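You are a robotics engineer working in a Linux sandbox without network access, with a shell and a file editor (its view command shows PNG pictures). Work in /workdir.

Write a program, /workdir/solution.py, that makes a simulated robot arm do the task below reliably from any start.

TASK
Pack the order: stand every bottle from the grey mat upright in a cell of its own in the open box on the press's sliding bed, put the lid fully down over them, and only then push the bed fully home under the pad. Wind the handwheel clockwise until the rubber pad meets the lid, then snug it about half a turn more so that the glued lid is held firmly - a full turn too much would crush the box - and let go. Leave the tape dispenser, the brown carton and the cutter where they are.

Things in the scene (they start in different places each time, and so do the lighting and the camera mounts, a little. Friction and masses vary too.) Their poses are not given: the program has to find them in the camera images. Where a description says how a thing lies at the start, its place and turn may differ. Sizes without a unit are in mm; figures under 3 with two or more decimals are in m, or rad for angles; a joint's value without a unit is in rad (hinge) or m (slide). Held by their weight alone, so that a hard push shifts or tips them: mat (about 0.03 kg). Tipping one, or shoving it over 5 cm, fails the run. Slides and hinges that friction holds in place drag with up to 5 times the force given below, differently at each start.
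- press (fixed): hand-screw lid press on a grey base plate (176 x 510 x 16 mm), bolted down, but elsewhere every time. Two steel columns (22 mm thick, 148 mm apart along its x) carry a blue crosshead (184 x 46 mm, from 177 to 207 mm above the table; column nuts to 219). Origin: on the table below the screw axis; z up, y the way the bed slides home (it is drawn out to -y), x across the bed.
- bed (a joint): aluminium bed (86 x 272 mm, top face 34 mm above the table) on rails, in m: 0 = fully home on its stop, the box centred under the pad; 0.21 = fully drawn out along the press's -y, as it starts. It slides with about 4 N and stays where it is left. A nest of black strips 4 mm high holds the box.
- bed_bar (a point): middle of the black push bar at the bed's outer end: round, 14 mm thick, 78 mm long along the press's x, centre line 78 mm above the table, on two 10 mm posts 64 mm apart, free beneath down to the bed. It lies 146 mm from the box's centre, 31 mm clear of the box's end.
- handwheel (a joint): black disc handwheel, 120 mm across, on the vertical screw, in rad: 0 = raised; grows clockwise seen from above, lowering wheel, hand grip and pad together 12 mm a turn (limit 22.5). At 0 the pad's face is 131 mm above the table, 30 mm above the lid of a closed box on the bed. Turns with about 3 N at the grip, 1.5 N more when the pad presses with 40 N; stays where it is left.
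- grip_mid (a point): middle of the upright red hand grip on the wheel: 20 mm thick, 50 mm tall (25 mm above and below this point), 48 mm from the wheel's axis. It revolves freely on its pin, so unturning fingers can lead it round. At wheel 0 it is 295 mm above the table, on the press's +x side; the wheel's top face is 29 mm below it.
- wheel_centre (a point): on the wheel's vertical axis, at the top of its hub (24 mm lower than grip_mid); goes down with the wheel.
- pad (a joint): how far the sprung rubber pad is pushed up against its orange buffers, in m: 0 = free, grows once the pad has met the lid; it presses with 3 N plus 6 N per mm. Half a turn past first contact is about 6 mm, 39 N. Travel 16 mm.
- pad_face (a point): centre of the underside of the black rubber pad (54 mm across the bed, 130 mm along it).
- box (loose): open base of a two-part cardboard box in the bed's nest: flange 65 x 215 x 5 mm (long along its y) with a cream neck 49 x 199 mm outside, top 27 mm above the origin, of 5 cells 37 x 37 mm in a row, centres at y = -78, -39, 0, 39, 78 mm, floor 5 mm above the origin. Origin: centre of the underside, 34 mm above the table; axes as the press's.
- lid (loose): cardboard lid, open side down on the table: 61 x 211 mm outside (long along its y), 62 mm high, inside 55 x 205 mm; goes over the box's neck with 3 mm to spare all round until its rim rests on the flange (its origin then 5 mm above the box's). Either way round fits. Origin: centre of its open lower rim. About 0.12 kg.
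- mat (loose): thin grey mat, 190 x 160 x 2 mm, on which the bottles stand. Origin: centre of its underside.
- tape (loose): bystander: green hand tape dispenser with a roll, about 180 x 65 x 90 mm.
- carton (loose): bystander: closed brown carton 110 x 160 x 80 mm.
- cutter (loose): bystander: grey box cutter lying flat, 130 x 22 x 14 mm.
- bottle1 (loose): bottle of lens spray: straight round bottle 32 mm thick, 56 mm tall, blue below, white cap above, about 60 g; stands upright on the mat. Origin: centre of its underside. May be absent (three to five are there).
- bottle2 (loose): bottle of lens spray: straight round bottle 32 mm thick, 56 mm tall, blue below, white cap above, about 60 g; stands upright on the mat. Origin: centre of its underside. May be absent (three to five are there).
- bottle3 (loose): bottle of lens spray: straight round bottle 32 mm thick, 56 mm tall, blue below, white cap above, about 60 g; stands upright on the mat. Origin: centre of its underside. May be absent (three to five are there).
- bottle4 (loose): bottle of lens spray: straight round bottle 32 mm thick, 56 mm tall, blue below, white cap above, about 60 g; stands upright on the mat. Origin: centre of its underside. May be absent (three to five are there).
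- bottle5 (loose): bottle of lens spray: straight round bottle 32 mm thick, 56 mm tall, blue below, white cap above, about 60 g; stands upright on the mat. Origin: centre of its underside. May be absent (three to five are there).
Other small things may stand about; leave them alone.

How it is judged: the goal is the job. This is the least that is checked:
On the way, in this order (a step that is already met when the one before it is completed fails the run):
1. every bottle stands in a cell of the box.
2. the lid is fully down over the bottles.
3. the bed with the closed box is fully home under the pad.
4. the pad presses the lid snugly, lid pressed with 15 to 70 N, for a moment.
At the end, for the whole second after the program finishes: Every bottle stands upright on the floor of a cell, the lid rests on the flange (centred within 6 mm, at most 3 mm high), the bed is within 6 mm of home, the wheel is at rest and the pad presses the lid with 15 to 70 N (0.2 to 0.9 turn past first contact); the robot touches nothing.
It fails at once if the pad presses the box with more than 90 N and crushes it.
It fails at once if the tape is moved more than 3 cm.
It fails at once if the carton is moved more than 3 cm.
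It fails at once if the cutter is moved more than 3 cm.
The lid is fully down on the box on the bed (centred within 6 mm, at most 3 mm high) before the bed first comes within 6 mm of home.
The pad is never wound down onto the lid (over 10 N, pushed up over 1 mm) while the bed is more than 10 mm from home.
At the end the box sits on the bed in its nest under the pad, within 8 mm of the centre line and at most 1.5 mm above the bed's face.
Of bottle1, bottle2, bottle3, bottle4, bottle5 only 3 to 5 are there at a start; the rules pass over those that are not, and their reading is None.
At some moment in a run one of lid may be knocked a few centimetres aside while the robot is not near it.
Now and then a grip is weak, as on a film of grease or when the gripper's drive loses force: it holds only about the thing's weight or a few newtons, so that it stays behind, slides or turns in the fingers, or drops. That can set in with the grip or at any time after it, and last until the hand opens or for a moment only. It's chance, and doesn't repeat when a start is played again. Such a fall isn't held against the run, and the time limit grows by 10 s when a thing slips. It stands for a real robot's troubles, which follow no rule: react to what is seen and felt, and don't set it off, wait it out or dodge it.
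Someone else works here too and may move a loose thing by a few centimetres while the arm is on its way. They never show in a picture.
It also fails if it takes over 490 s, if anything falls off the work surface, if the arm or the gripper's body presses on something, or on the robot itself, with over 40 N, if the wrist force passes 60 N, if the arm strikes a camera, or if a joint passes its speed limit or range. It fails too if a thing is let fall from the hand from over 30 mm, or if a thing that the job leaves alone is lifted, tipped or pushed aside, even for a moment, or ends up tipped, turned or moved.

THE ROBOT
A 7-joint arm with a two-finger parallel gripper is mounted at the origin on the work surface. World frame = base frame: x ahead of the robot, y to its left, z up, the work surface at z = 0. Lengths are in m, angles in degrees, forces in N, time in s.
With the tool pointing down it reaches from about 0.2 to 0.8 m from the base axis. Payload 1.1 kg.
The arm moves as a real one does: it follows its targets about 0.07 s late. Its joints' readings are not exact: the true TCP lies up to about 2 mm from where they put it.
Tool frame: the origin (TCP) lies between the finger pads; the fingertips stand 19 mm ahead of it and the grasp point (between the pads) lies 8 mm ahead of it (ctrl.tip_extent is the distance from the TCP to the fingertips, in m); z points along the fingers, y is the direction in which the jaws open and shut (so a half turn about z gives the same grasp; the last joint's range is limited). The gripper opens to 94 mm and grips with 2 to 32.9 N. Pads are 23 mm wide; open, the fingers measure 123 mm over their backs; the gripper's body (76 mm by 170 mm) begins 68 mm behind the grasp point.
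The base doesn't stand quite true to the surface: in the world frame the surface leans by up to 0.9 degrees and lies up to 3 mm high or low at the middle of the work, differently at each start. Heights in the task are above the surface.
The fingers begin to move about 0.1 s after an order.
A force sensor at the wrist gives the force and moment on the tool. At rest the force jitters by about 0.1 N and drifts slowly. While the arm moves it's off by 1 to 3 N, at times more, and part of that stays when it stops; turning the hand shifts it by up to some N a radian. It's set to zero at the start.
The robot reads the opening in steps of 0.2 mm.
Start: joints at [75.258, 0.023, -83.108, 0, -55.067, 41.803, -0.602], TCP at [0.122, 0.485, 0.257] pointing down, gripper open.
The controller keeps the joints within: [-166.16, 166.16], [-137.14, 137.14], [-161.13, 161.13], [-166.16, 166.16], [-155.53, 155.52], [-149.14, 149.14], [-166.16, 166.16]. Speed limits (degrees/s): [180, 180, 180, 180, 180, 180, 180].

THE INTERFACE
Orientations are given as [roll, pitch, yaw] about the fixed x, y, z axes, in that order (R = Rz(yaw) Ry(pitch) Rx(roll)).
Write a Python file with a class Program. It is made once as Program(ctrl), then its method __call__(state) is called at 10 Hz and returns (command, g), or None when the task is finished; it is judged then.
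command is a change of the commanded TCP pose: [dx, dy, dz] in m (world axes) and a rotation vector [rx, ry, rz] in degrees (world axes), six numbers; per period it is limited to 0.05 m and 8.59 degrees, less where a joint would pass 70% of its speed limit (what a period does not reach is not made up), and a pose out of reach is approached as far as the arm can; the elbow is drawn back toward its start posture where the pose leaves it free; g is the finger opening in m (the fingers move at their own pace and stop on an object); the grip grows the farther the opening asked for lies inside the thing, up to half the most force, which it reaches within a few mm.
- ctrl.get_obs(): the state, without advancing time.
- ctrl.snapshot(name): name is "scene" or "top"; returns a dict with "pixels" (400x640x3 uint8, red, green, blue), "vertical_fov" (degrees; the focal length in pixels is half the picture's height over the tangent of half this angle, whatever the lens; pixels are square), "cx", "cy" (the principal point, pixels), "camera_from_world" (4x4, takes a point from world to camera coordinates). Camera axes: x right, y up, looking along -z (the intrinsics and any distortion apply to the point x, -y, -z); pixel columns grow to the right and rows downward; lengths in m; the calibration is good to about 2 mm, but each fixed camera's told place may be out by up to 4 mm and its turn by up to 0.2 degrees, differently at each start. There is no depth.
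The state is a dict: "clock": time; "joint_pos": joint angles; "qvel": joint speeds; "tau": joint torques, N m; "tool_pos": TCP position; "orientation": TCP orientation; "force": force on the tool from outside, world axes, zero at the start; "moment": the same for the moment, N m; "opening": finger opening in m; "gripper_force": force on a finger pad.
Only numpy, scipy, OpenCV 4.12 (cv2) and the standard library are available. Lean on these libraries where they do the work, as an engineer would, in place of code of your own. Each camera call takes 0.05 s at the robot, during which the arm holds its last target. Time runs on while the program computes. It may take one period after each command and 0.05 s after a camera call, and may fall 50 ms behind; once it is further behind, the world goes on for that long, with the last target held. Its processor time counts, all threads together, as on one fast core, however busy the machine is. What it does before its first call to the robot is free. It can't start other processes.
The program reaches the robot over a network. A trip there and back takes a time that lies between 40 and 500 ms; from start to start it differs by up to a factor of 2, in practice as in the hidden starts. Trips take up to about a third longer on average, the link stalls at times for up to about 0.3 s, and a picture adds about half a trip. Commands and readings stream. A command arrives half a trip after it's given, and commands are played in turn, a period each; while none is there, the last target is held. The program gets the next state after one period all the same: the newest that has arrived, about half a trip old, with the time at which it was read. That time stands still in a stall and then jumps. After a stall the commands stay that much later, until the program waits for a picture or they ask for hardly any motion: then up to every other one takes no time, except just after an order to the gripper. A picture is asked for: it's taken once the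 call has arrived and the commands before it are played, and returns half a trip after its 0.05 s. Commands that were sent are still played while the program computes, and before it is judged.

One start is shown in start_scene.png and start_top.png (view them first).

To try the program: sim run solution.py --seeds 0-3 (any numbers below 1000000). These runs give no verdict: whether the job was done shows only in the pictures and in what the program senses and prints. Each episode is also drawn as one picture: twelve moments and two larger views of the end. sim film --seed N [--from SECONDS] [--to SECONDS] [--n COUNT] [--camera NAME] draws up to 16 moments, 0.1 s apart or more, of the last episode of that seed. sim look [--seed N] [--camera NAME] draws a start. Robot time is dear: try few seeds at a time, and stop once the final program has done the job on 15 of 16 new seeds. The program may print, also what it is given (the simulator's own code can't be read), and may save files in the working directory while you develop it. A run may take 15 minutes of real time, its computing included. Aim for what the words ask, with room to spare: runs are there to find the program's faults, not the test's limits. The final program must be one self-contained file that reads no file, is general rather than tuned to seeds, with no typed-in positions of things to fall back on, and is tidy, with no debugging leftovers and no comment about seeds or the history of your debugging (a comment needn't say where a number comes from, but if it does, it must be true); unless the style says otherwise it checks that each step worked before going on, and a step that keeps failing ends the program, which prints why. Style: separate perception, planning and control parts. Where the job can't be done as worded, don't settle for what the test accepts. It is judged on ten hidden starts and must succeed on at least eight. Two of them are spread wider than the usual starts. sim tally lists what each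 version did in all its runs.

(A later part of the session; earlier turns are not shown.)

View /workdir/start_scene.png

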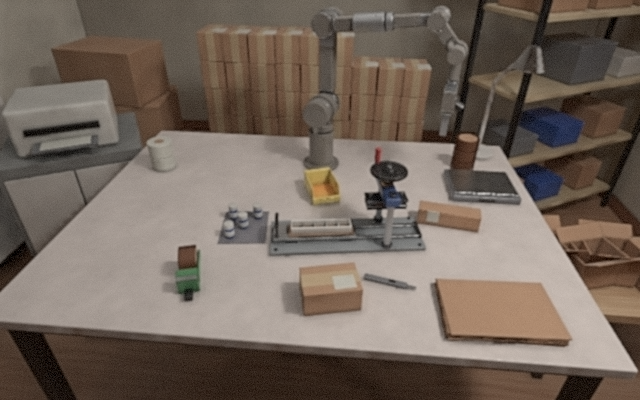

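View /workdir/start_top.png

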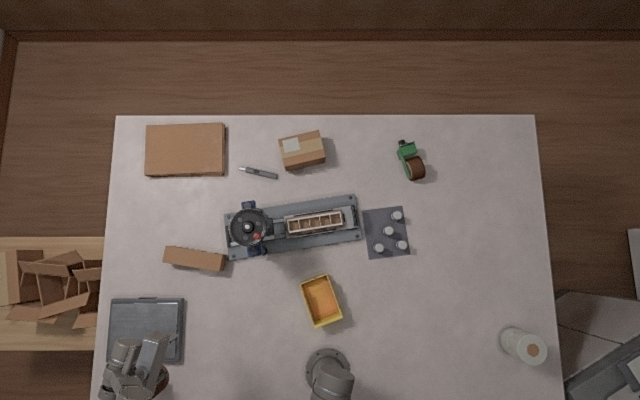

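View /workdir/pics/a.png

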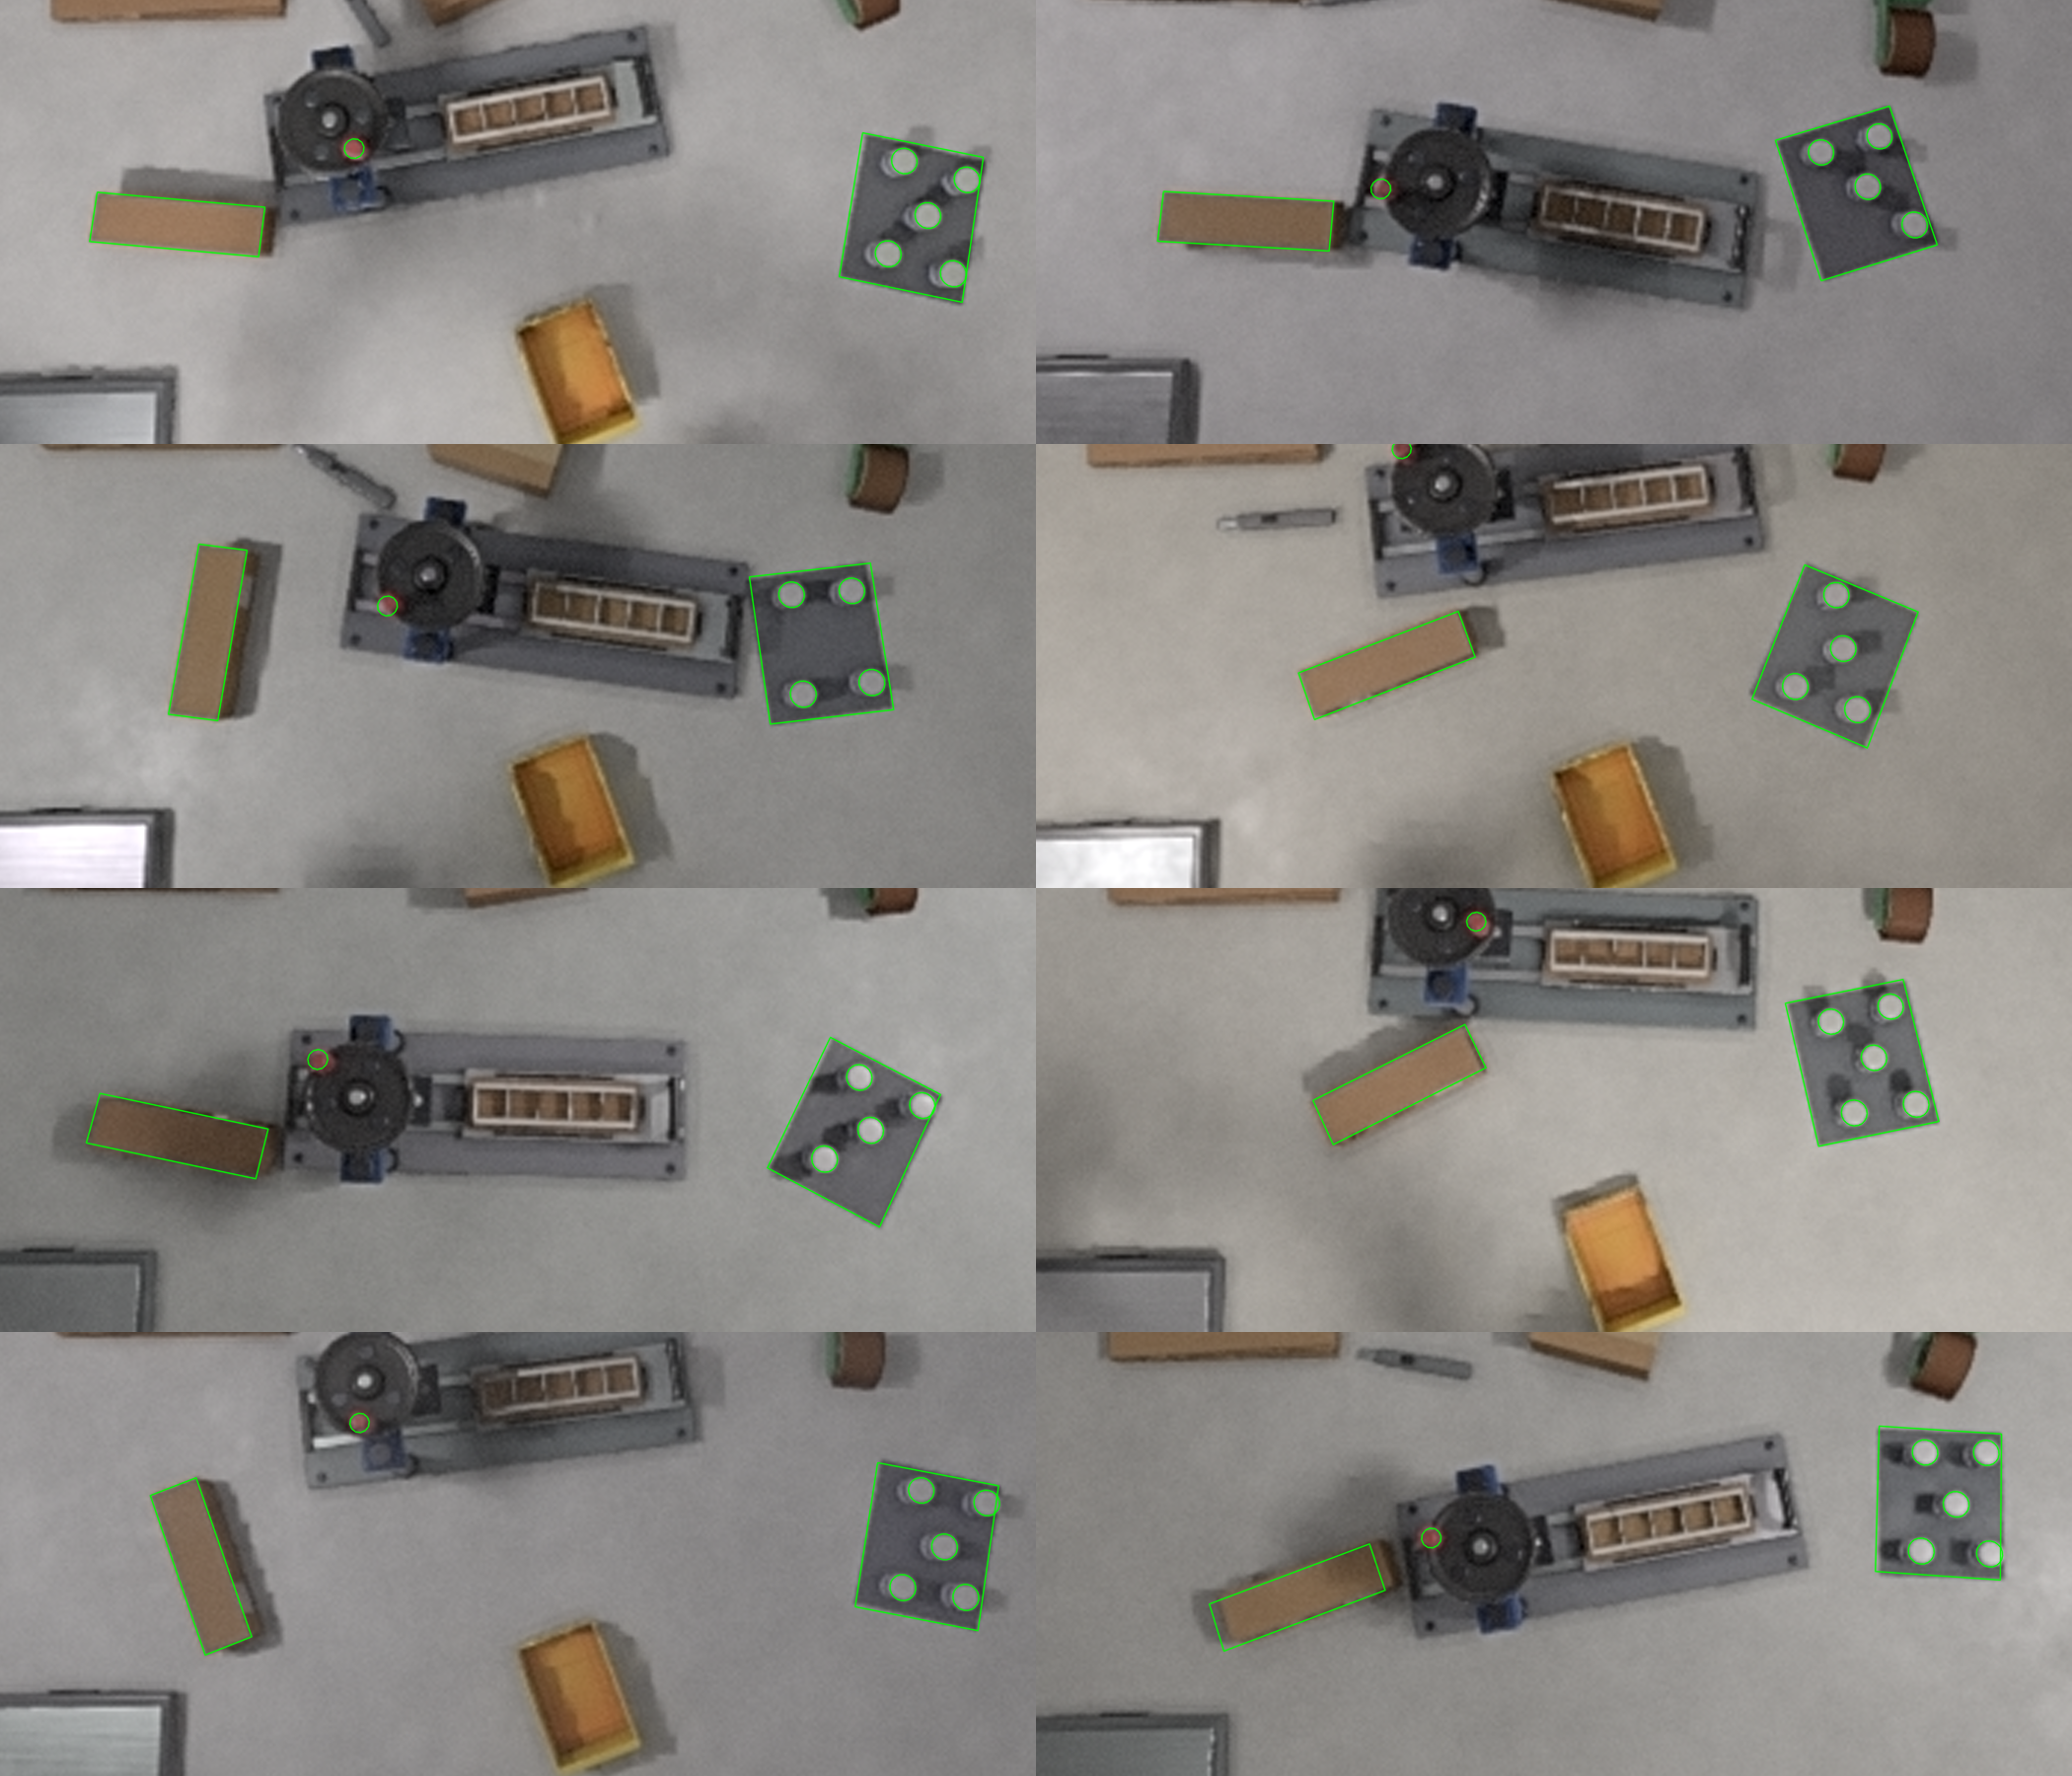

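```bash
cd /workdir; cat > dev/t2.py <<'E'
import pickle,time,sys
sys.path.insert(0,'.')
from solution import *
np.set_printoptions(precision=2,suppress=True,linewidth=200)
R=[]
for i in range(20):
    d=pickle.load(open(f'data/s{i}.pkl','rb'));sh=dict(d['top'][0],pixels=np.mean([x['pixels'] for x in d['top']],0))
    F=find_press(View(sh,WORLD));v=View(sh,F)
    t=np.arange(-.012,.012,.0001)
    def e(P,n,order,sg,im=None):
        pr=v.sample(v.grey if im is None else im,P.reshape(-1,1,3)+t[:,None]*n).mean(0);g=sg*ndimage.gaussian_filter1d(pr-pr.mean(),18,order=order,mode='nearest',truncate=6);g[abs(t)>.005]=-9;return t[g.argmax()]*1e3
    xs=np.r_[-.08:-.05:.003,.05:.08:.003];xc=np.r_[-.014:.014:.002]
    dots = cv2.GaussianBlur(v.grey, (0, 0), 1.6) - cv2.GaussianBlur(v.grey, (0, 0), 1.0)
    b=[(maximise(lambda s:v.sample(dots,np.array([[*s,.018]]))[0],np.array([x,y]),[.001,.001])-[x,y])*1e3 for y in(-.36,.11) for x in(-.075,.075)]
    r=[e(grid(xs,-.38,.016),Y,1,-1),e(grid(xs,.13,.016),Y,1,1)]+[k[1] for k in b]+[e(grid(np.r_[-.025:.025:.002],BAR_Y,.078),Y,2,1)]+[e(grid(xc,BOX_Y+y,.061),Y,2,-1) for y in .039*np.arange(-2.5,3)]
    r+=[e(grid(.088,np.r_[-.37:-.06:.003],.016),X,1,1),e(grid(-.088,np.r_[-.37:-.06:.003],.008),X,1,-1)]+[k[0] for k in b]
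    R.append(r);print(i,np.round(r,1),v.eye[:2])
R=np.array(R);print(R.mean(0),R.std(0),sep='\n');print((R[:,:13]-R[:,:6].mean(1)[:,None]).std(0),R[:,:6].mean(1).std());print((R[:,13:]-R[:,13:].mean(1)[:,None]).std(0))
E
python3 dev/t2.py
```

```text
0 [-4.9  2.1 -1.5 -1.4 -0.2 -0.4  2.7 -0.7 -0.  -0.3 -0.4 -0.   0.5  4.3 -2.6  1.2  0.3  1.5  1.1] [-0.02 -0.17]
1 [-1.5 -0.6 -0.6 -0.3 -0.6  1.7  3.  -0.4 -0.1 -0.4 -0.8 -0.2  0.1  2.1 -1.1  1.7  3.   0.6  4.5] [-0.16 -0.22]
2 [-2.5  4.5 -0.8 -0.2  0.3 -0.4 -4.   0.2  0.6  0.3  0.1 -0.1  0.2  0.6 -1.8 -0.5  0.7  0.3 -0.1] [-0.04 -0.16]
3 [-0.9 -0.1 -0.7  0.2  0.4  0.6  3.  -0.4  1.2 -0.5  1.2 -0.7  1.   5.  -1.   1.1  0.6  0.2  0.7] [-0.04 -0.18]
4 [-2.2 -0.6 -0.7 -0.6 -0.6 -0.6  4.1 -0.1  0.4  0.1 -0.2 -0.7 -0.2  0.6 -0.  -0.3  1.1 -0.3  0.9] [-0.09 -0.15]
5 [-4.9  0.1 -1.  -1.2 -2.1 -1.  -3.7  0.7 -0.6  1.4 -0.7  1.9 -0.5  0.6 -3.2  0.4  1.4  0.2  0.5] [-0.14 -0.22]
6 [-0.4  0.8 -0.9 -1.1  1.3  0.6  2.9 -1.   0.6 -0.5  0.5 -0.   0.8  5.  -0.7  1.2  1.3 -0.1  2.5] [-0.1  -0.24]
7 [-0.1  1.1 -0.3  0.3  0.6  1.9  4.2  0.3 -0.2  1.1 -0.4  1.  -0.   1.2 -4.9 -0.4  1.3 -0.5  1.4] [-0.23 -0.16]
8 [ 0.7  1.3  0.1 -0.1  1.4  1.5  3.6 -0.4  1.2 -0.2  1.3 -0.5  0.9  5.   0.2  1.5  2.2  0.9  2.4] [-0.12 -0.19]
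9 [-3.3 -1.4 -1.8 -1.9 -1.5 -1.9  3.4 -0.4  0.3  0.2  0.1 -0.3  0.1  1.  -1.3  0.4  2.1  0.4  1.3] [-0.22 -0.13]
10 [-2.7  0.4 -0.3 -1.3  0.5  1.   2.7 -0.3 -0.1 -0.1  0.1 -0.3  0.4  4.1 -1.7  0.3  2.2  1.   1.1] [-0.08 -0.2 ]
11 [ 2.2  3.3  0.6  1.3  0.1 -0.   3.1  1.2 -0.1  1.   1.9 -0.1  1.   1.5 -2.1  1.   0.4  0.8  0.4] [-0.03 -0.18]
12 [ 0.8 -0.3 -0.2 -0.7 -0.6  0.3 -2.  -0.8  1.6  0.5 -0.3  1.4  0.9  5.   1.   2.3  2.6  1.9  3.4] [-0.22 -0.19]
13 [-3.8  2.8 -0.6 -0.6 -0.2  2.6 -4.1  0.1  0.4  0.3  0.2 -0.1 -0.3  0.4 -1.9 -0.3  0.7  0.4  5.2] [-0.19 -0.19]
14 [-0.3  1.1 -0.2  0.1 -0.3  0.3  3.1 -0.3  0.6  0.4  0.7  0.7  0.9  0.8 -4.9 -0.5  0.8 -0.2  0.4] [-0.2 -0.1]
15 [ 1.3  2.3  1.6  1.7  0.8  1.5  4.2  0.4  0.6  0.5  0.2  0.2  0.7 -0.2 -3.4 -0.  -3.5 -0.1 -1.3] [-0.13 -0.17]
16 [-0.5  2.8  0.8  0.2  1.3  1.3  3.1  0.1  1.   1.   1.4  1.   1.9  1.5 -2.3  0.3  1.3 -0.3  0.5] [-0.05 -0.13]
17 [-4.9  0.2 -0.3 -0.5 -0.2 -0.2  3.4 -0.1  0.8  0.1 -0.8 -0.1 -0.2  1.6 -0.4  0.9  1.7  0.7  2.8] [-0.19 -0.14]
18 [ 0.6  5.  -0.7 -0.3 -1.  -0.1 -4.1 -0.6  0.6 -0.3  0.5 -0.7  0.8  5.   1.3  1.7  2.2  1.2  2.3] [-0.11 -0.04]
19 [ 1.5  1.6  2.3  1.4  0.4  1.   3.8  0.7  1.4  0.6  0.9  0.5  0.7  1.  -0.4  1.5  3.7 -0.1  2.5] [-0.15 -0.17]
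[-1.29  1.32 -0.26 -0.23 -0.01  0.49  1.62 -0.09  0.51  0.26  0.27  0.14  0.48  2.3  -1.56  0.67  1.31  0.42  1.62]
[2.19 1.69 0.96 0.92 0.9  1.07 3.06 0.54 0.57 0.55 0.75 0.7  0.57 1.88 1.66 0.83 1.41 0.64 1.54]
[1.5  1.36 0.59 0.5  0.74 0.88 3.06 0.92 0.9  1.01 0.75 1.19 0.75] 0.9474516354266928
[1.29 1.   0.54 0.98 0.74 1.09]
```

```bash
cd /workdir; python3 - <<'E'
s=open('solution.py').read()
a=s.index("    # The plate's corner bolts lie");b=s.index("    return Frame(placed(box, -BOX_Y")
s=s[:a]+"    box[2] = 0.4 * box[2] + 0.6 * refine_nest(view, box)[2]\n"+s[b:]
s=s.replace('''def find_press(view):''','''def refine_nest(view, box):
    """Fits the plate's dark corner bolts; gives the middle of the nest, where the box has some play."""
    bolts = grid([-0.075, 0.075], [-0.150, 0.320], PLATE_TOP + 0.003)
    dots = cv2.GaussianBlur(view.grey, (0, 0), 1.6) - cv2.GaussianBlur(view.grey, (0, 0), 1.0)
    steps = np.array([0.001, 0.001, 0.004])
    nest = maximise(lambda s: view.sample(dots, placed(s, bolts)).mean(), box, steps)
    return np.clip(nest, box - 2.5 * steps, box + 2.5 * steps)


def find_press(view):''')
s=s.replace('''        box = refine_box(View(shot, frame), seen * [1, 1, 0])
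        self.shift["top"] = BOX_Y * Y - box * [1, 1, 0]
''','''        view = View(shot, frame)
        box = refine_box(view, seen * [1, 1, 0])
        self.play = (box - refine_nest(view, box)) * [0.3, 0.7, 0]
        self.shift["top"] = BOX_Y * Y + self.play - box * [1, 1, 0]
''')
s=s.replace("        self.planner = self.first = self.mat = None\n","        self.play = np.zeros(3)     # the box's offset from the middle of its nest\n        self.planner = self.first = self.mat = None\n")
s=s.replace("        for offset in self.SEARCH:","        for offset in self.SEARCH + self.play:")
s=s.replace("SEARCH = [np.array([x, y, 0]) * 0.003 for x, y in ((0, 0), (0, 1), (0, -1), (1, 0), (-1, 0), (0, 2), (0, -2))]","SEARCH = 0.003 * np.array([0 * X, Y, -Y, X, -X, 2 * Y, -2 * Y])")
s=s.replace("np.clip(end.pos[1], -0.09, 0.09)","np.clip(end.pos[1], -0.17, 0.17)")
open('solution.py','w').write(s)
E
cat > dev/dbg.py <<'E'

import pickle
np.set_printoptions(precision=1,suppress=True,linewidth=200)
LOG=[];PICS=[];G={}
def _w(cls,name,fmt):
    f=getattr(cls,name)
    def g(self,*a,**k):
        arm=getattr(self,'arm',self);n=len(LOG)
        r=yield from f(self,*a,**k)
        pk=max([np.linalg.norm(l[0]['force']) for l in LOG[n:]] or [0])
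        print('%.0f %s'%(arm.state['clock'],name),fmt(self,arm,a,r),'F%.0f'%pk);return r
    setattr(cls,name,g)
_w(Arm,'feel',lambda s,arm,a,r:'%s'%(None if r is None else (r-a[0].pos)*1e3))
_w(Arm,'grasp',lambda s,arm,a,r:'%s %.1f %.1f'%(r,arm.state['opening']*1e3,arm.state['gripper_force']))
_w(Job,'survey',lambda s,arm,a,r:(G.update(frame=tuple(arm.frame),shift=s.shift,mat=s.mat),'lag %.2f shift %s play %s tilt %s org %s'%(arm.lag,s.shift['top']*1e3,s.play*1e3,arm.frame.axes[:2,2]*57.3,arm.frame.origin*1e3))[1])
for n in('carry','insert','push_bed','measure_wheel','crank'): _w(Job,n,lambda s,arm,a,r:r)
class _C:
    def __init__(s,c):s.c=c;s.get_obs=c.get_obs;s.tip_extent=c.tip_extent
    def snapshot(s,n):
        r=s.c.snapshot(n);PICS.append((s.c.get_obs()['clock'],n,r));return r
_P=Program
class Program(_P):
    def __init__(s,c): LOG.clear();PICS.clear();super().__init__(_C(c))
    def __call__(s,st):
        try: r=super().__call__(st)
        except Exception:
            import traceback;print(traceback.format_exc());r=None
        LOG.append((st,s.arm.pose.pos,s.arm.position(),s.arm.force(),s.arm.opening))
        if r is None:
            k='r%d'%(abs(PICS[0][2]['camera_from_world'][0,3])*1e6);print('saved',k)
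            pickle.dump((LOG,PICS,G),open('/workdir/data/%s.pkl'%k,'wb'))
        return r
E
cat > dev/run.sh <<'E'
cd /workdir; cat solution.py dev/dbg.py $2 > dev/traced.py; sim run dev/traced.py --seeds $1 | awk '/^    /{sub(/^ +/,"");printf "%s | ",$0;next}{print "\n"$0}' | grep -v '^$'
E
time bash dev/run.sh 0-1
```

```text
seed 0: ran (249.17 s, 0.68 s of it while the program computed)
  peaks (forces smoothed over 0.04 s; joint_speed as a share of its limit): {'wrist_N': 28.64, 'joint_speed': 0.37}; upsets: ['lid knocked at 48.3 s']
  printed:
14 feel None F3 | 16 grasp True 77.8 16.5 F9 | 25 feel [-0.  10.   0.7] F5 | 32 feel [ 0.2  0.8 14.1] F5 | 38 feel [ 0.2  0.2 14.7] F7 | 44 feel [ 0.2  0.4 16.1] F6 | 44 survey lag 0.90 shift [-1.2 -2.8  0. ] play [-0.3  1.2  0. ] tilt [ 0.2 -0.5] org [468.8 183.5   4.8] F28 | 56 feel None F3 | 58 grasp True 31.7 16.4 F3 | 62 carry True F4 | 70 feel [-0.3  0.3  4.3] F4 | 70 insert True F4 | 83 feel None F3 | 86 grasp True 31.7 16.4 F3 | 89 carry True F5 | 97 feel [-0.1 -0.4  4.2] F5 | 97 insert True F5 | 110 feel None F3 | 113 grasp True 31.7 16.4 F3 | 116 carry True F4 | 124 feel [-0.2 -0.7  4.1] F7 | 124 insert True F7 | 148 feel None F1 | 151 grasp True 60.8 16.4 F1 | 156 carry True F4 | 172 feel [ 0.1 -0.1  4.5] F2 | 172 insert True F3 | 181 feel [ 0.2 -0.3 19.1] F6 | 195 feel [-3.2 -4.8  0.3] F14 | 195 push_bed None F20 | 207 feel [ 0.2 -0.  37.5] F5 | 207 measure_wheel 5.480333851262195 F17 | 211 grasp True 19.6 16.5 F4 | 233 crank 18.84955592153876 F22 | 246 feel [ 0.1 -0.1 12. ] F4 | 246 measure_wheel 18.84955592153876 F8 | Done: the order is packed and pressed. | saved r36929 | 
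seed 1: ran (353.66 s, 0.78 s of it while the program computed)
  peaks (forces smoothed over 0.04 s; joint_speed as a share of its limit): {'wrist_N': 23.64, 'joint_speed': 0.37}; upsets: ['lid knocked at 39.9 s']
  printed:
14 feel None F2 | 16 grasp True 77.8 16.5 F16 | 25 feel [0.2 5.5 0.8] F6 | 33 feel [ 0.2  0.4 11.6] F10 | 40 feel [ 0.1  0.2 13.6] F9 | 45 feel [ 0.2  0.4 13.8] F5 | 46 survey lag 0.88 shift [ 3.5 -8.2 -0. ] play [-0.8  0.2 -0. ] tilt [0.8 0.1] org [550.2 282.6   1.1] F24 | 58 feel None F2 | 60 grasp True 31.7 16.4 F2 | 65 carry True F4 | 69 feel [ 0.   0.3 26. ] F6 | 79 feel [-0.3 -0.8  4.3] F6 | 79 insert True F17 | 95 feel None F2 | 97 grasp True 31.7 16.4 F2 | 101 carry True F4 | 107 feel [ 0.3 -0.4 25.8] F5 | 117 feel [-0.7 -1.3  4.3] F4 | 117 insert True F16 | 131 feel None F2 | 134 grasp True 31.7 16.4 F2 | 138 carry True F4 | 142 feel [ 0.2 -0.  26.2] F5 | 152 feel [-1.  -0.6  4.4] F5 | 152 insert True F18 | 168 feel None F2 | 170 grasp True 31.7 16.4 F3 | 174 carry True F3 | 179 feel [ 0.  -0.5 25.9] F4 | 189 feel [-1.  -1.3  4.3] F5 | 189 insert True F15 | 203 feel None F2 | 206 grasp True 31.7 16.4 F3 | 209 carry True F3 | 214 feel [-0.2 -0.5 26. ] F4 | 223 feel [-0.7 -1.4  4.3] F4 | 223 insert True F15 | 248 feel None F2 | 251 grasp True 60.8 16.4 F3 | 256 carry True F5 | 274 feel [ 0.2 -0.4  4.2] F5 | 274 insert True F5 | 283 feel [ 0.2 -0.2 18.9] F8 | 298 feel None F11 | 298 push_bed None F18 | 308 feel [ 0.4 -0.7 43.1] F5 | 308 measure_wheel 2.5132741228718345 F11 | 312 grasp True 19.6 16.4 F10 | 337 crank 18.84955592153876 F21 | 350 feel [ 0.3 -0.8 12.3] F5 | 350 measure_wheel 18.675022996339326 F7 | Done: the order is packed and pressed. | saved r58893 | 
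seed 0 drawn, picture: /workdir/pics/film_23_0.png
seed 1 drawn, picture: /workdir/pics/film_23_1.png
2 run

real	5m16.846s
user	0m0.036s
sys	0m0.014s
```

View /workdir/pics/film_23_1.png

```bash
cd /workdir; cat > dev/lg.py <<'E'
import pickle,sys,numpy as np
np.set_printoptions(precision=1,suppress=True,linewidth=200)
L,P,G=pickle.load(open(f'data/{sys.argv[1]}.pkl','rb'));a,b,n=map(float,sys.argv[2:5])
for s,c,p,f,g in [l for l in L if a<=l[0]['clock']<=b][::int(n)]: print('%.1f'%s['clock'],c*1e3,p*1e3,f,s['moment']*10,'%.0f %.1f %.1f'%(g*1e3,s['opening']*1e3,s['gripper_force']))
E
python3 dev/lg.py r58893 23.5 27 2; echo; python3 dev/lg.py r58893 291 299 3;echo;python3 dev/lg.py r36929 24 27 2; echo; python3 dev/lg.py r36929 190 197 3; echo; python3 dev/lg.py r58893 312 337 7
```

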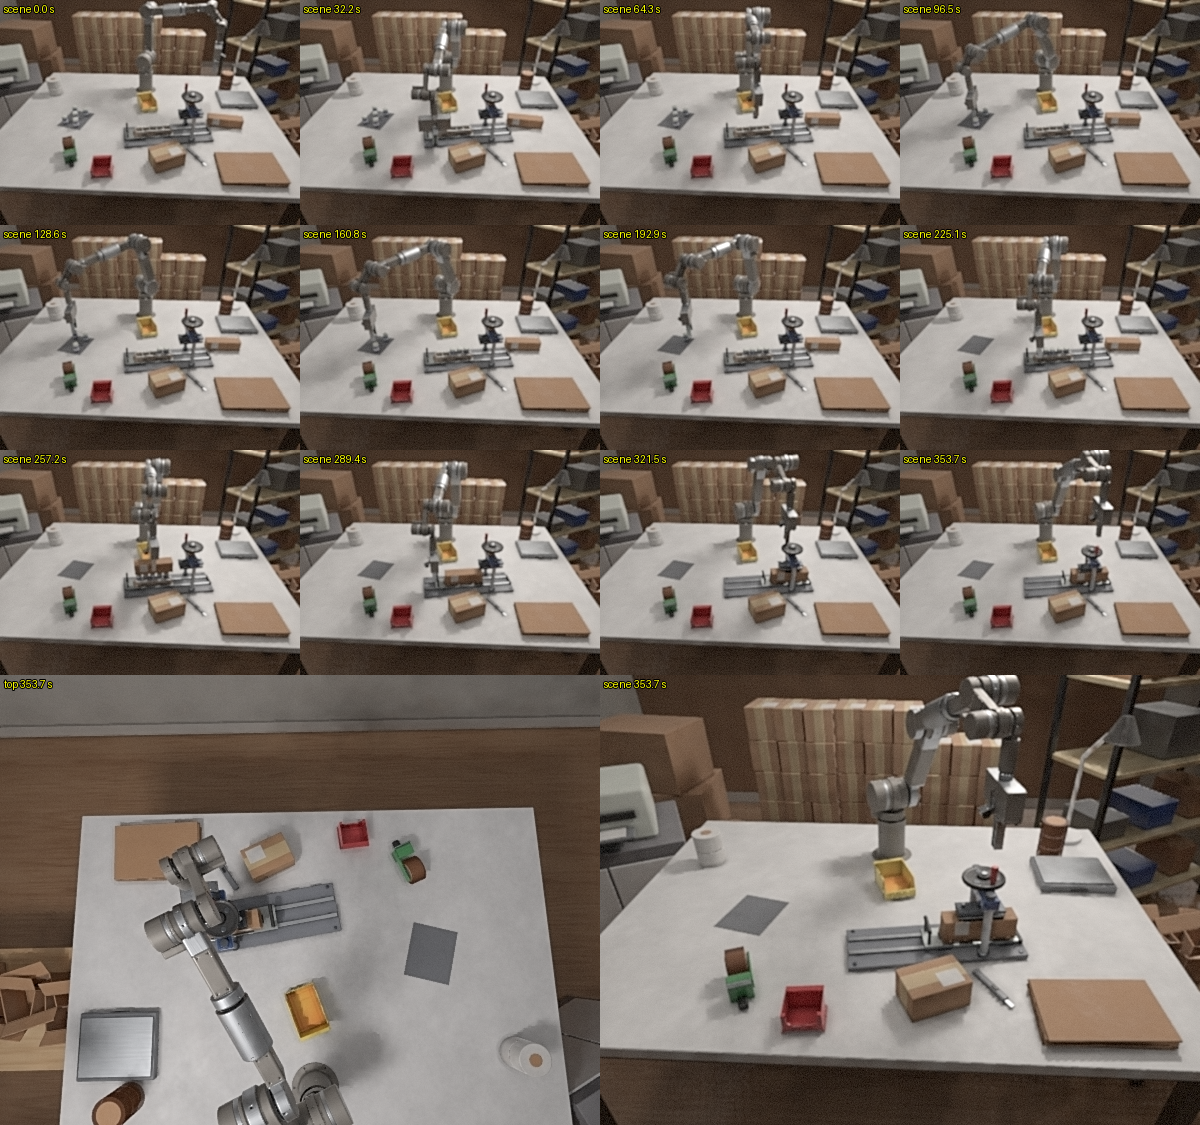

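```text
23.5 [   4.4 -343.7   90. ] [   4.7 -339.7   90.8] [-0.5  1.5  0. ] [0.3 0.1 0.1] 0 0.4 0.0
23.7 [   4.4 -344.6   90. ] [   4.7 -340.6   90.8] [-0.9  1.6 -0.1] [0.2 0.1 0.2] 0 0.4 0.0
23.9 [   4.4 -345.5   90. ] [   4.7 -341.4   90.8] [-0.7  1.4  0.2] [0.3 0.  0.2] 0 0.4 0.0
24.1 [   4.4 -346.4   90. ] [   4.6 -342.4   90.8] [-0.7  1.4 -0.2] [ 0.2 -0.   0.3] 0 0.4 0.0
24.3 [   4.4 -347.3   90. ] [   4.6 -343.2   90.8] [-0.7  1.5  0.2] [0.3 0.1 0.3] 0 0.4 0.0
24.5 [   4.4 -348.2   90. ] [   4.6 -343.9   90.8] [-0.9  1.6  0.1] [ 0.3 -0.   0.2] 0 0.4 0.0
24.6 [   4.4 -349.1   90. ] [   4.5 -344.5   90.8] [-1.   1.7 -0.1] [0.2 0.2 0.3] 0 0.4 0.0
24.9 [   4.4 -350.    90. ] [   4.7 -345.6   90.8] [-0.7  2.6  0.3] [2.3 0.4 0.3] 0 0.4 0.6
25.1 [   4.4 -346.    90. ] [   4.7 -346.    90.8] [-0.3  5.6  0.6] [7.8 0.6 0.4] 0 0.4 2.0
25.2 [   4.4 -341.    90. ] [   4.7 -345.8   90.7] [-0.4  7.   0.6] [15.1  1.7 -0.6] 0 0.4 5.2
25.4 [   4.4 -341.   102.3] [   4.7 -345.8   90.7] [-0.8  9.4  1.3] [14.5  2.  -0.4] 0 0.4 3.9
25.7 [   4.4 -341.   121.4] [   4.7 -345.9   90.6] [-0.3 12.   1.5] [19.6  2.7 -0.7] 0 0.4 5.4
25.9 [   4.9 -340.8  125. ] [   4.8 -346.    90.7] [-0.7  7.1  1.7] [9.5 1.8 0.4] 0 0.4 2.4
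26.1 [   8.6 -339.9  125. ] [   5.5 -345.5   90.6] [-0.9  1.4 -0.4] [0.7 0.7 0.2] 0 0.4 0.1
26.3 [  15.1 -338.2  125. ] [   3.3 -342.6   97.1] [-0.   1.2 -1.4] [0.2 0.3 0.1] 0 0.4 0.0
26.5 [  23.6 -336.   125. ] [   3.8 -341.2  115.3] [-0.8  2.3 -1. ] [0.3 0.  0.2] 0 0.4 0.0
26.7 [  33.4 -333.5  125. ] [   5.3 -340.8  126.6] [-1.   1.1  0.2] [ 0.3 -0.   0.1] 0 0.4 0.0
26.8 [  43.5 -330.9  125. ] [   6.1 -340.3  128. ] [-1.7  0.9  0.4] [0.3 0.1 0.1] 0 0.4 0.0

291.0 [   0.  -180.6   84. ] [   0.1 -227.6   84.3] [ -1.8 -11.3  -1.4] [-22.   -3.5   0.6] 0 0.4 6.2
291.4 [   0.  -173.9   84. ] [   0.1 -206.3   84.3] [ -1.1 -10.4  -0.8] [-21.7  -3.3   0.6] 0 0.4 6.2
291.8 [   0.  -170.7   84. ] [   0.1 -194.7   84.3] [ -1.  -10.8  -0.5] [-21.6  -3.2   0.6] 0 0.4 6.1
292.0 [   0.  -170.5   84. ] [   0.1 -186.7   84.3] [-0.7 -9.9 -0.2] [-21.3  -3.3   0.5] 0 0.4 6.1
292.3 [   0.  -170.5   84. ] [   0.  -180.3   84.3] [ -0.1 -10.6  -0.1] [-20.9  -4.3   0.5] 0 0.4 6.1
292.5 [   0.  -170.5   84. ] [   0.  -178.    84.3] [  0.  -10.7  -0.2] [-20.9  -5.1   0.5] 0 0.4 6.0
292.9 [   0.  -169.8   84. ] [   0.  -177.5   84.3] [  0.3 -10.6  -0.5] [-20.6  -5.1   0.5] 0 0.4 6.0
293.2 [   0.  -168.8   84. ] [   0.  -177.5   84.3] [  0.2 -10.5  -0.5] [-20.6  -5.2   0.5] 0 0.4 6.0
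293.5 [   0.  -167.8   84. ] [   0.  -177.5   84.3] [  0.3 -10.5  -0.6] [-20.6  -5.    0.5] 0 0.4 6.0
293.8 [   0.  -166.8   84. ] [  -0.  -176.5   84.3] [  0.4 -10.5  -0.3] [-20.8  -5.5   0.4] 0 0.4 6.0
294.1 [   0.  -165.7   84. ] [  -0.  -175.4   84.3] [  0.7 -10.6  -0.3] [-20.6  -5.9   0.4] 0 0.4 6.0
294.4 [   0.  -164.7   84. ] [  -0.  -174.5   84.3] [  1.1 -10.5  -0.4] [-20.5  -6.3   0.3] 0 0.4 6.0
294.6 [   0.  -163.7   84. ] [  -0.  -173.7   84.3] [  1.3 -10.6  -0.3] [-20.6  -6.6   0.4] 0 0.4 6.0
295.0 [   0.  -162.7   84. ] [  -0.  -172.4   84.3] [  1.3 -10.7  -0.6] [-20.5  -7.    0.3] 0 0.4 6.0
295.3 [   0.  -161.7   84. ] [  -0.1 -171.5   84.3] [  1.6 -10.6  -0.6] [-20.5  -7.7   0.3] 0 0.4 6.0
295.6 [   0.  -160.7   84. ] [  -0.1 -170.5   84.3] [  1.8 -10.8  -0.8] [-20.3  -8.2   0.2] 0 0.4 6.0
295.9 [   0.  -159.6   84. ] [  -0.1 -169.6   84.3] [  2.1 -10.6  -0.6] [-20.2  -8.6   0.2] 0 0.4 6.0
296.2 [   0.  -158.6   84. ] [  -0.1 -168.5   84.3] [  1.9 -10.8  -0.4] [-20.3  -8.1   0.2] 0 0.4 6.0
296.5 [   0.  -157.6   84. ] [  -0.1 -167.4   84.3] [  2.4 -10.8  -0.8] [-20.2  -8.9   0.2] 0 0.4 6.0
296.8 [   0.  -157.5   84. ] [  -0.1 -166.6   84.3] [  2.7 -10.9  -0.7] [-20.2  -9.3   0.1] 0 0.4 6.0
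297.1 [   0.  -157.5   84. ] [  -0.1 -165.4   84.3] [  3.3 -10.5  -0.9] [-20.  -10.1   0. ] 0 0.4 6.0
297.4 [   0.  -157.5   84. ] [  -0.1 -164.8   84.3] [  2.6 -10.6  -0.8] [-19.9  -9.4   0.2] 0 0.4 6.0
297.7 [   0. -167.   84.] [  -0.1 -164.7   84.3] [  2.7 -10.6  -0.7] [-20.1  -9.4   0.2] 0 0.4 6.0
297.9 [   0.  -184.5   84. ] [  -0.1 -164.8   84.3] [  2.6 -10.7  -0.7] [-20.1  -9.4   0.1] 0 0.4 6.0
298.3 [   0.  -184.5  116.5] [  -0.1 -164.8   84.3] [  2.7 -10.6  -0.8] [-20.1  -9.5   0.2] 0 0.4 6.0
298.6 [   0.  -184.5  192.2] [  -0.  -170.6   84.2] [-0.7  2.5  0.2] [ 0.4 -0.   0.1] 0 0.4 0.0
298.9 [   0.  -184.5  278.8] [  -2.2 -184.5   86.9] [-0.3  2.2 -0.3] [0.4 0.1 0.2] 0 0.4 0.0

24.0 [  -0.9 -343.4   90. ] [  -0.6 -339.2   90.7] [-0.2 -2.2 -0.5] [-0.6  0.2  0.2] 0 0.4 0.0
24.1 [  -0.9 -344.3   90. ] [  -0.6 -339.4   90.7] [-0.1 -2.4 -0.7] [-0.6  0.1  0.2] 0 0.4 0.0
24.4 [  -0.9 -345.2   90. ] [  -0.8 -341.    90.7] [ 0.  -2.4  0. ] [-0.1 -0.2  0.4] 0 0.4 0.2
24.6 [  -0.9 -346.1   90. ] [  -0.8 -341.3   90.7] [ 0.2 -0.2  0.2] [ 3.3 -0.6  0.2] 0 0.4 1.1
24.9 [  -0.9 -339.    90. ] [  -0.9 -341.6   90.6] [0.4 6.5 0.7] [15.  -3.4  0.5] 0 0.4 4.4
25.1 [  -0.9 -336.5   93.6] [  -0.9 -341.8   90.6] [0.4 8.7 1.1] [19.1 -4.4  0.8] 0 0.4 5.6
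25.2 [  -0.9 -336.5  112.7] [  -0.9 -341.8   90.6] [0.3 9.8 1.2] [21.1 -4.8  0.6] 0 0.4 6.1
25.4 [  -0.9 -336.5  125. ] [  -0.9 -341.9   90.6] [ 0.3 12.2  1.8] [25.3 -5.4  0.7] 0 0.4 7.3
25.6 [   1. -336.  125.] [  -0.8 -341.6   90.6] [-0.3  2.4  0.5] [ 8.5 -1.   0.2] 0 0.4 2.5
25.8 [   6.2 -334.7  125. ] [  -0.6 -340.7   90.7] [-0.3 -2.   0.2] [-0.4  0.3  0.2] 0 0.4 0.0
26.0 [  13.8 -332.7  125. ] [  -1.6 -337.9  101.9] [-0.8 -2.8  0.2] [-0.5  0.3  0.2] 0 0.4 0.0
26.2 [  23.1 -330.4  125. ] [   0.4 -337.   124.9] [-0.2 -2.8  0.4] [-0.7  0.2  0.2] 0 0.4 0.0
26.5 [  33.1 -327.8  125. ] [   0.7 -336.2  127.2] [-0.1 -2.6 -0.3] [-0.6  0.1  0.2] 0 0.4 0.0
26.6 [  43.2 -325.2  125. ] [   3.9 -335.   129. ] [-0.2 -1.8  0.1] [-0.6  0.2  0.2] 0 0.4 0.0
26.8 [  52.5 -322.8  125. ] [   9.5 -333.4  128.9] [-1.4 -3.2 -0.4] [-0.7  0.2  0.2] 0 0.4 0.0
26.9 [  60.1 -320.8  125. ] [  13.4 -332.5  128.9] [ 0.  -1.5 -0.7] [-0.7  0.1  0.2] 0 0.4 0.0

190.1 [   0.  -170.5   84. ] [  -3.1 -177.4   84.3] [ 3.1 -4.4  0.6] [-8.9 -5.1 -0.5] 0 0.4 2.2
190.4 [   0.  -170.5   84. ] [  -3.2 -172.4   84.3] [ 3.6 -4.5  0.5] [-8.7 -5.2 -0.6] 0 0.4 2.1
190.7 [   0.  -170.5   84. ] [  -3.2 -171.    84.3] [ 3.4 -4.   0.5] [-8.4 -5.2 -0.6] 0 0.4 2.1
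191.0 [   0.  -169.8   84. ] [  -3.2 -171.    84.3] [ 3.3 -4.   0.6] [-8.4 -5.1 -0.6] 0 0.4 2.1
191.3 [   0.  -168.8   84. ] [  -3.2 -170.9   84.3] [ 3.5 -4.   0.5] [-8.3 -5.1 -0.5] 0 0.4 2.1
191.6 [   0.  -167.8   84. ] [  -3.2 -171.    84.3] [ 3.4 -3.9  0.4] [-8.3 -5.1 -0.6] 0 0.4 2.1
191.9 [   0.  -166.8   84. ] [  -3.2 -169.8   84.3] [ 3.8 -4.3  0.4] [-8.8 -5.6 -0.6] 0 0.4 2.1
192.2 [   0.  -165.8   84. ] [  -3.1 -168.7   84.3] [ 3.3 -4.   0.3] [-8.5 -4.9 -0.4] 0 0.4 2.1
192.5 [   0.  -164.8   84. ] [  -3.2 -167.8   84.3] [ 3.4 -4.3  0.4] [-8.5 -5.1 -0.5] 0 0.4 2.1
192.8 [   0.  -163.8   84. ] [  -3.2 -166.9   84.3] [ 3.4 -3.8  0.4] [-8.6 -5.2 -0.5] 0 0.4 2.1
193.2 [   0.  -162.8   84. ] [  -3.2 -165.8   84.3] [ 3.3 -4.2  0.4] [-8.7 -5.3 -0.5] 0 0.4 2.1
193.4 [   0.  -161.8   84. ] [  -3.2 -164.8   84.3] [ 2.9 -4.1  0.5] [-8.7 -5.1 -0.6] 0 0.4 2.1
193.7 [   0.  -160.8   84. ] [  -3.2 -163.9   84.3] [ 3.2 -4.   0.6] [-8.5 -5.1 -0.6] 0 0.4 2.1
194.0 [   0.  -159.8   84. ] [  -3.2 -162.8   84.3] [ 3.1 -4.2  0.5] [-8.6 -5.  -0.5] 0 0.4 2.1
194.3 [   0.  -158.8   84. ] [  -3.2 -162.5   84.3] [ 3.6 -7.7  0.7] [-14.9  -4.9  -0.7] 0 0.4 3.9
194.6 [   0.  -162.3   84. ] [  -3.2 -162.3   84.3] [  4.2 -13.5   0.8] [-25.6  -4.3  -0.7] 0 0.4 6.8
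194.9 [   0. -181.   84.] [  -3.2 -162.3   84.3] [  4.2 -14.2   1.1] [-26.7  -3.7  -0.6] 0 0.4 7.2
195.2 [   0.  -184.5   99.2] [  -3.2 -162.2   84.3] [  4.1 -16.2   1.7] [-30.5  -3.2  -0.6] 0 0.4 8.3
195.5 [   0.  -184.5  164.2] [  -3.2 -163.3   84.2] [-0.9  0.5 -0.2] [-0.2  0.9 -0. ] 0 0.4 0.2
195.8 [   0.  -184.5  250.8] [  -0.9 -179.2   84.2] [-0.6 -0.1  0.5] [-0.2  0.1  0.1] 0 0.4 0.0
196.1 [   0.  -184.5  326.5] [  -2.  -183.6  122.9] [-1.3  1.2 -1.1] [-0.   0.2  0. ] 0 0.4 0.0
196.4 [   0.  -184.5  359. ] [  -0.6 -183.7  188.7] [-1.8  1.  -2.2] [0.1 0.1 0.1] 0 0.4 0.0
196.7 [   0.  -197.6  359. ] [  -0.4 -183.7  280.4] [-0.7  0.8  1.1] [ 0.1  0.1 -0. ] 0 0.4 0.0

312.0 [-38.8 -28.2 301.2] [-39.6 -29.4 301.3] [-7.9 -0.1  5.4] [-4.6 12.7  0.4] 8 19.6 16.4
312.7 [-43.9 -19.5 300.8] [-39.6 -29.4 301.3] [-7.8 -0.1  5.4] [-4.6 12.6  0.3] 8 19.6 16.4
313.4 [-47.6   6.3 299.7] [-42.8 -24.3 301.2] [-4.8 -4.6 -1.8] [-11.1   5.2   0.4] 8 19.6 16.4
314.1 [-37.   30.6 298.7] [-49.1   1.5 300.1] [-1.3 -1.7 -3.2] [-5.8  0.9  0.3] 8 19.6 16.4
314.8 [-15.1  45.6 297.6] [-39.7  27.7 298.9] [-5.4  1.1 -3. ] [-2.2  8.9  0.4] 8 19.6 16.4
315.5 [ 11.5  46.6 296.5] [-19.3  43.7 297.9] [-3.6  0.2 -5.5] [-2.1  6.4  0.4] 8 19.6 16.4
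316.2 [ 34.5  33.4 295.5] [  4.6  47.4 296.9] [ -5.4 -12.   -3.6] [-24.9   3.7   0.7] 8 19.6 16.5
316.9 [ 46.9  10.  294.4] [ 25.8  39.4 296. ] [-10.7  -5.6  -2.9] [-15.   12.1   0.7] 8 19.6 16.5
317.6 [ 45.1 -16.5 293.3] [ 42.1  20.1 295. ] [-7.9  1.6 -4.7] [-2.  12.9  0.3] 8 19.6 16.4
318.3 [ 29.5 -37.9 292.3] [ 47.   -1.2 294.1] [-9.   4.3 -1.6] [ 3.1 16.8  0.2] 8 19.6 16.4
319.0 [  4.8 -47.8 291.2] [ 34.8 -32.6 292.8] [ 0.4  4.8 -5.2] [5.6 0.8 0. ] 8 19.6 16.5
319.7 [-21.3 -43.  290.1] [  8.6 -48.  291.6] [ 2.6  3.8 -7.9] [ 4.1 -3.5  0.1] 8 19.6 16.4
320.4 [-40.9 -25.2 289.1] [-11.3 -48.4 290.9] [ 5.4 14.  -9.3] [22.7 -3.9 -0.3] 8 19.6 16.5
321.1 [-48.    0.4 288. ] [-33.2 -36.9 289.9] [ 6.1  3.9 -9. ] [ 5.4 -8.2 -0. ] 8 19.6 16.5
321.8 [-40.5  25.8 286.9] [-48.8  -7.  288.6] [  3.8  -1.  -16.8] [-3.5 -8.8  0.1] 8 19.6 16.4
322.5 [-20.5  43.4 285.8] [-45.8  16.9 287.5] [ 2.1 -2.8 -6.4] [-6.8 -5.3  0.3] 8 19.6 16.4
323.2 [  5.6  47.7 284.8] [-25.   40.9 286.1] [-2.6 -1.3 -6.1] [-5.6  3.2  0.3] 8 19.6 16.4
323.9 [ 30.1  37.4 283.7] [ -3.9  47.8 285.2] [ -2.5 -15.3  -4.1] [-31.2  -2.2   0.9] 8 19.6 16.4
324.6 [ 45.4  15.7 282.6] [ 20.1  42.8 284.2] [-9.6 -9.  -3. ] [-20.8  10.3   0.8] 8 19.6 16.5
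325.3 [ 46.8 -10.8 281.6] [ 38.3  27.  283.3] [-9.4 -0.3 -3.2] [-6.9 13.7  0.5] 8 19.6 16.5
325.9 [ 33.9 -34.  280.5] [ 46.4   7.  282.4] [-9.7  3.2 -1.1] [ 0.6 15.2  0.3] 8 19.6 16.4
326.7 [ 10.7 -46.8 279.4] [ 39.2 -26.7 281.1] [ 1.5  4.1 -5.3] [ 4.3 -0.9  0.2] 8 19.6 16.5
327.4 [-15.8 -45.3 278.4] [ 15.8 -45.9 279.9] [ 2.1  4.6 -7.2] [ 5.5 -2.3 -0.1] 8 19.6 16.4
328.1 [-37.5 -30.  277.3] [ -7.9 -49.  279. ] [  4.4  16.2 -10. ] [26.7 -2.3 -0.2] 8 19.6 16.5
328.8 [-47.7  -5.5 276.2] [-29.6 -39.9 278.1] [ 5.7  5.7 -9.1] [ 8.6 -8.5 -0. ] 8 19.6 16.5
329.4 [-45.9  14.  275.4] [-44.5 -21.3 277.1] [ 0.2 -2.3 -6.9] [-4.8 -2.5  0.3] 8 19.6 16.4
330.2 [-38.3  28.9 274.8] [-48.5   7.7 275.9] [ 3.5 -2.7 -7.9] [-5.8 -7.3  0.1] 8 19.6 16.4
330.9 [-26.1  40.3 274.1] [-43.5  21.9 275.3] [ 0.8 -2.8 -7.3] [-7.3 -4.   0.2] 8 19.6 16.4
331.6 [-10.7  46.8 273.4] [-29.   38.3 274.4] [-3.2 -1.4 -6.3] [-5.7  3.8  0.3] 8 19.6 16.4
332.3 [  6.   47.6 272.8] [-14.4  45.5 273.7] [-3.3 -3.6 -7. ] [-10.2   3.1   0.4] 8 19.6 16.4
332.9 [ 21.9  42.7 272.1] [ -2.3  47.9 273.2] [ -4.4 -16.2  -4.7] [-32.5  -0.4   1. ] 8 19.6 16.5
333.7 [ 35.2  32.6 271.4] [ 13.6  45.5 272.5] [ -9.2 -10.9  -3.7] [-24.2   9.    0.9] 8 19.6 16.5
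334.4 [ 44.3  18.5 270.8] [ 27.3  38.4 271.9] [-10.1  -6.5  -4. ] [-15.7  14.5   0.6] 8 19.6 16.5
335.1 [ 47.9   2.2 270.1] [ 37.2  28.6 271.4] [-11.3  -1.1  -3.7] [-6.7 15.9  0.6] 8 19.6 16.5
335.8 [ 48.   0. 270.] [ 44.1  15.5 270.9] [ -7.1   5.5 -14.3] [ 4.1 10.3  0.4] 8 19.6 16.5
336.5 [ 48.   0. 270.] [ 45.7  10.5 270.7] [-8.3  4.8 -8.7] [ 2.8 13.6  0.3] 50 19.6 16.5
```

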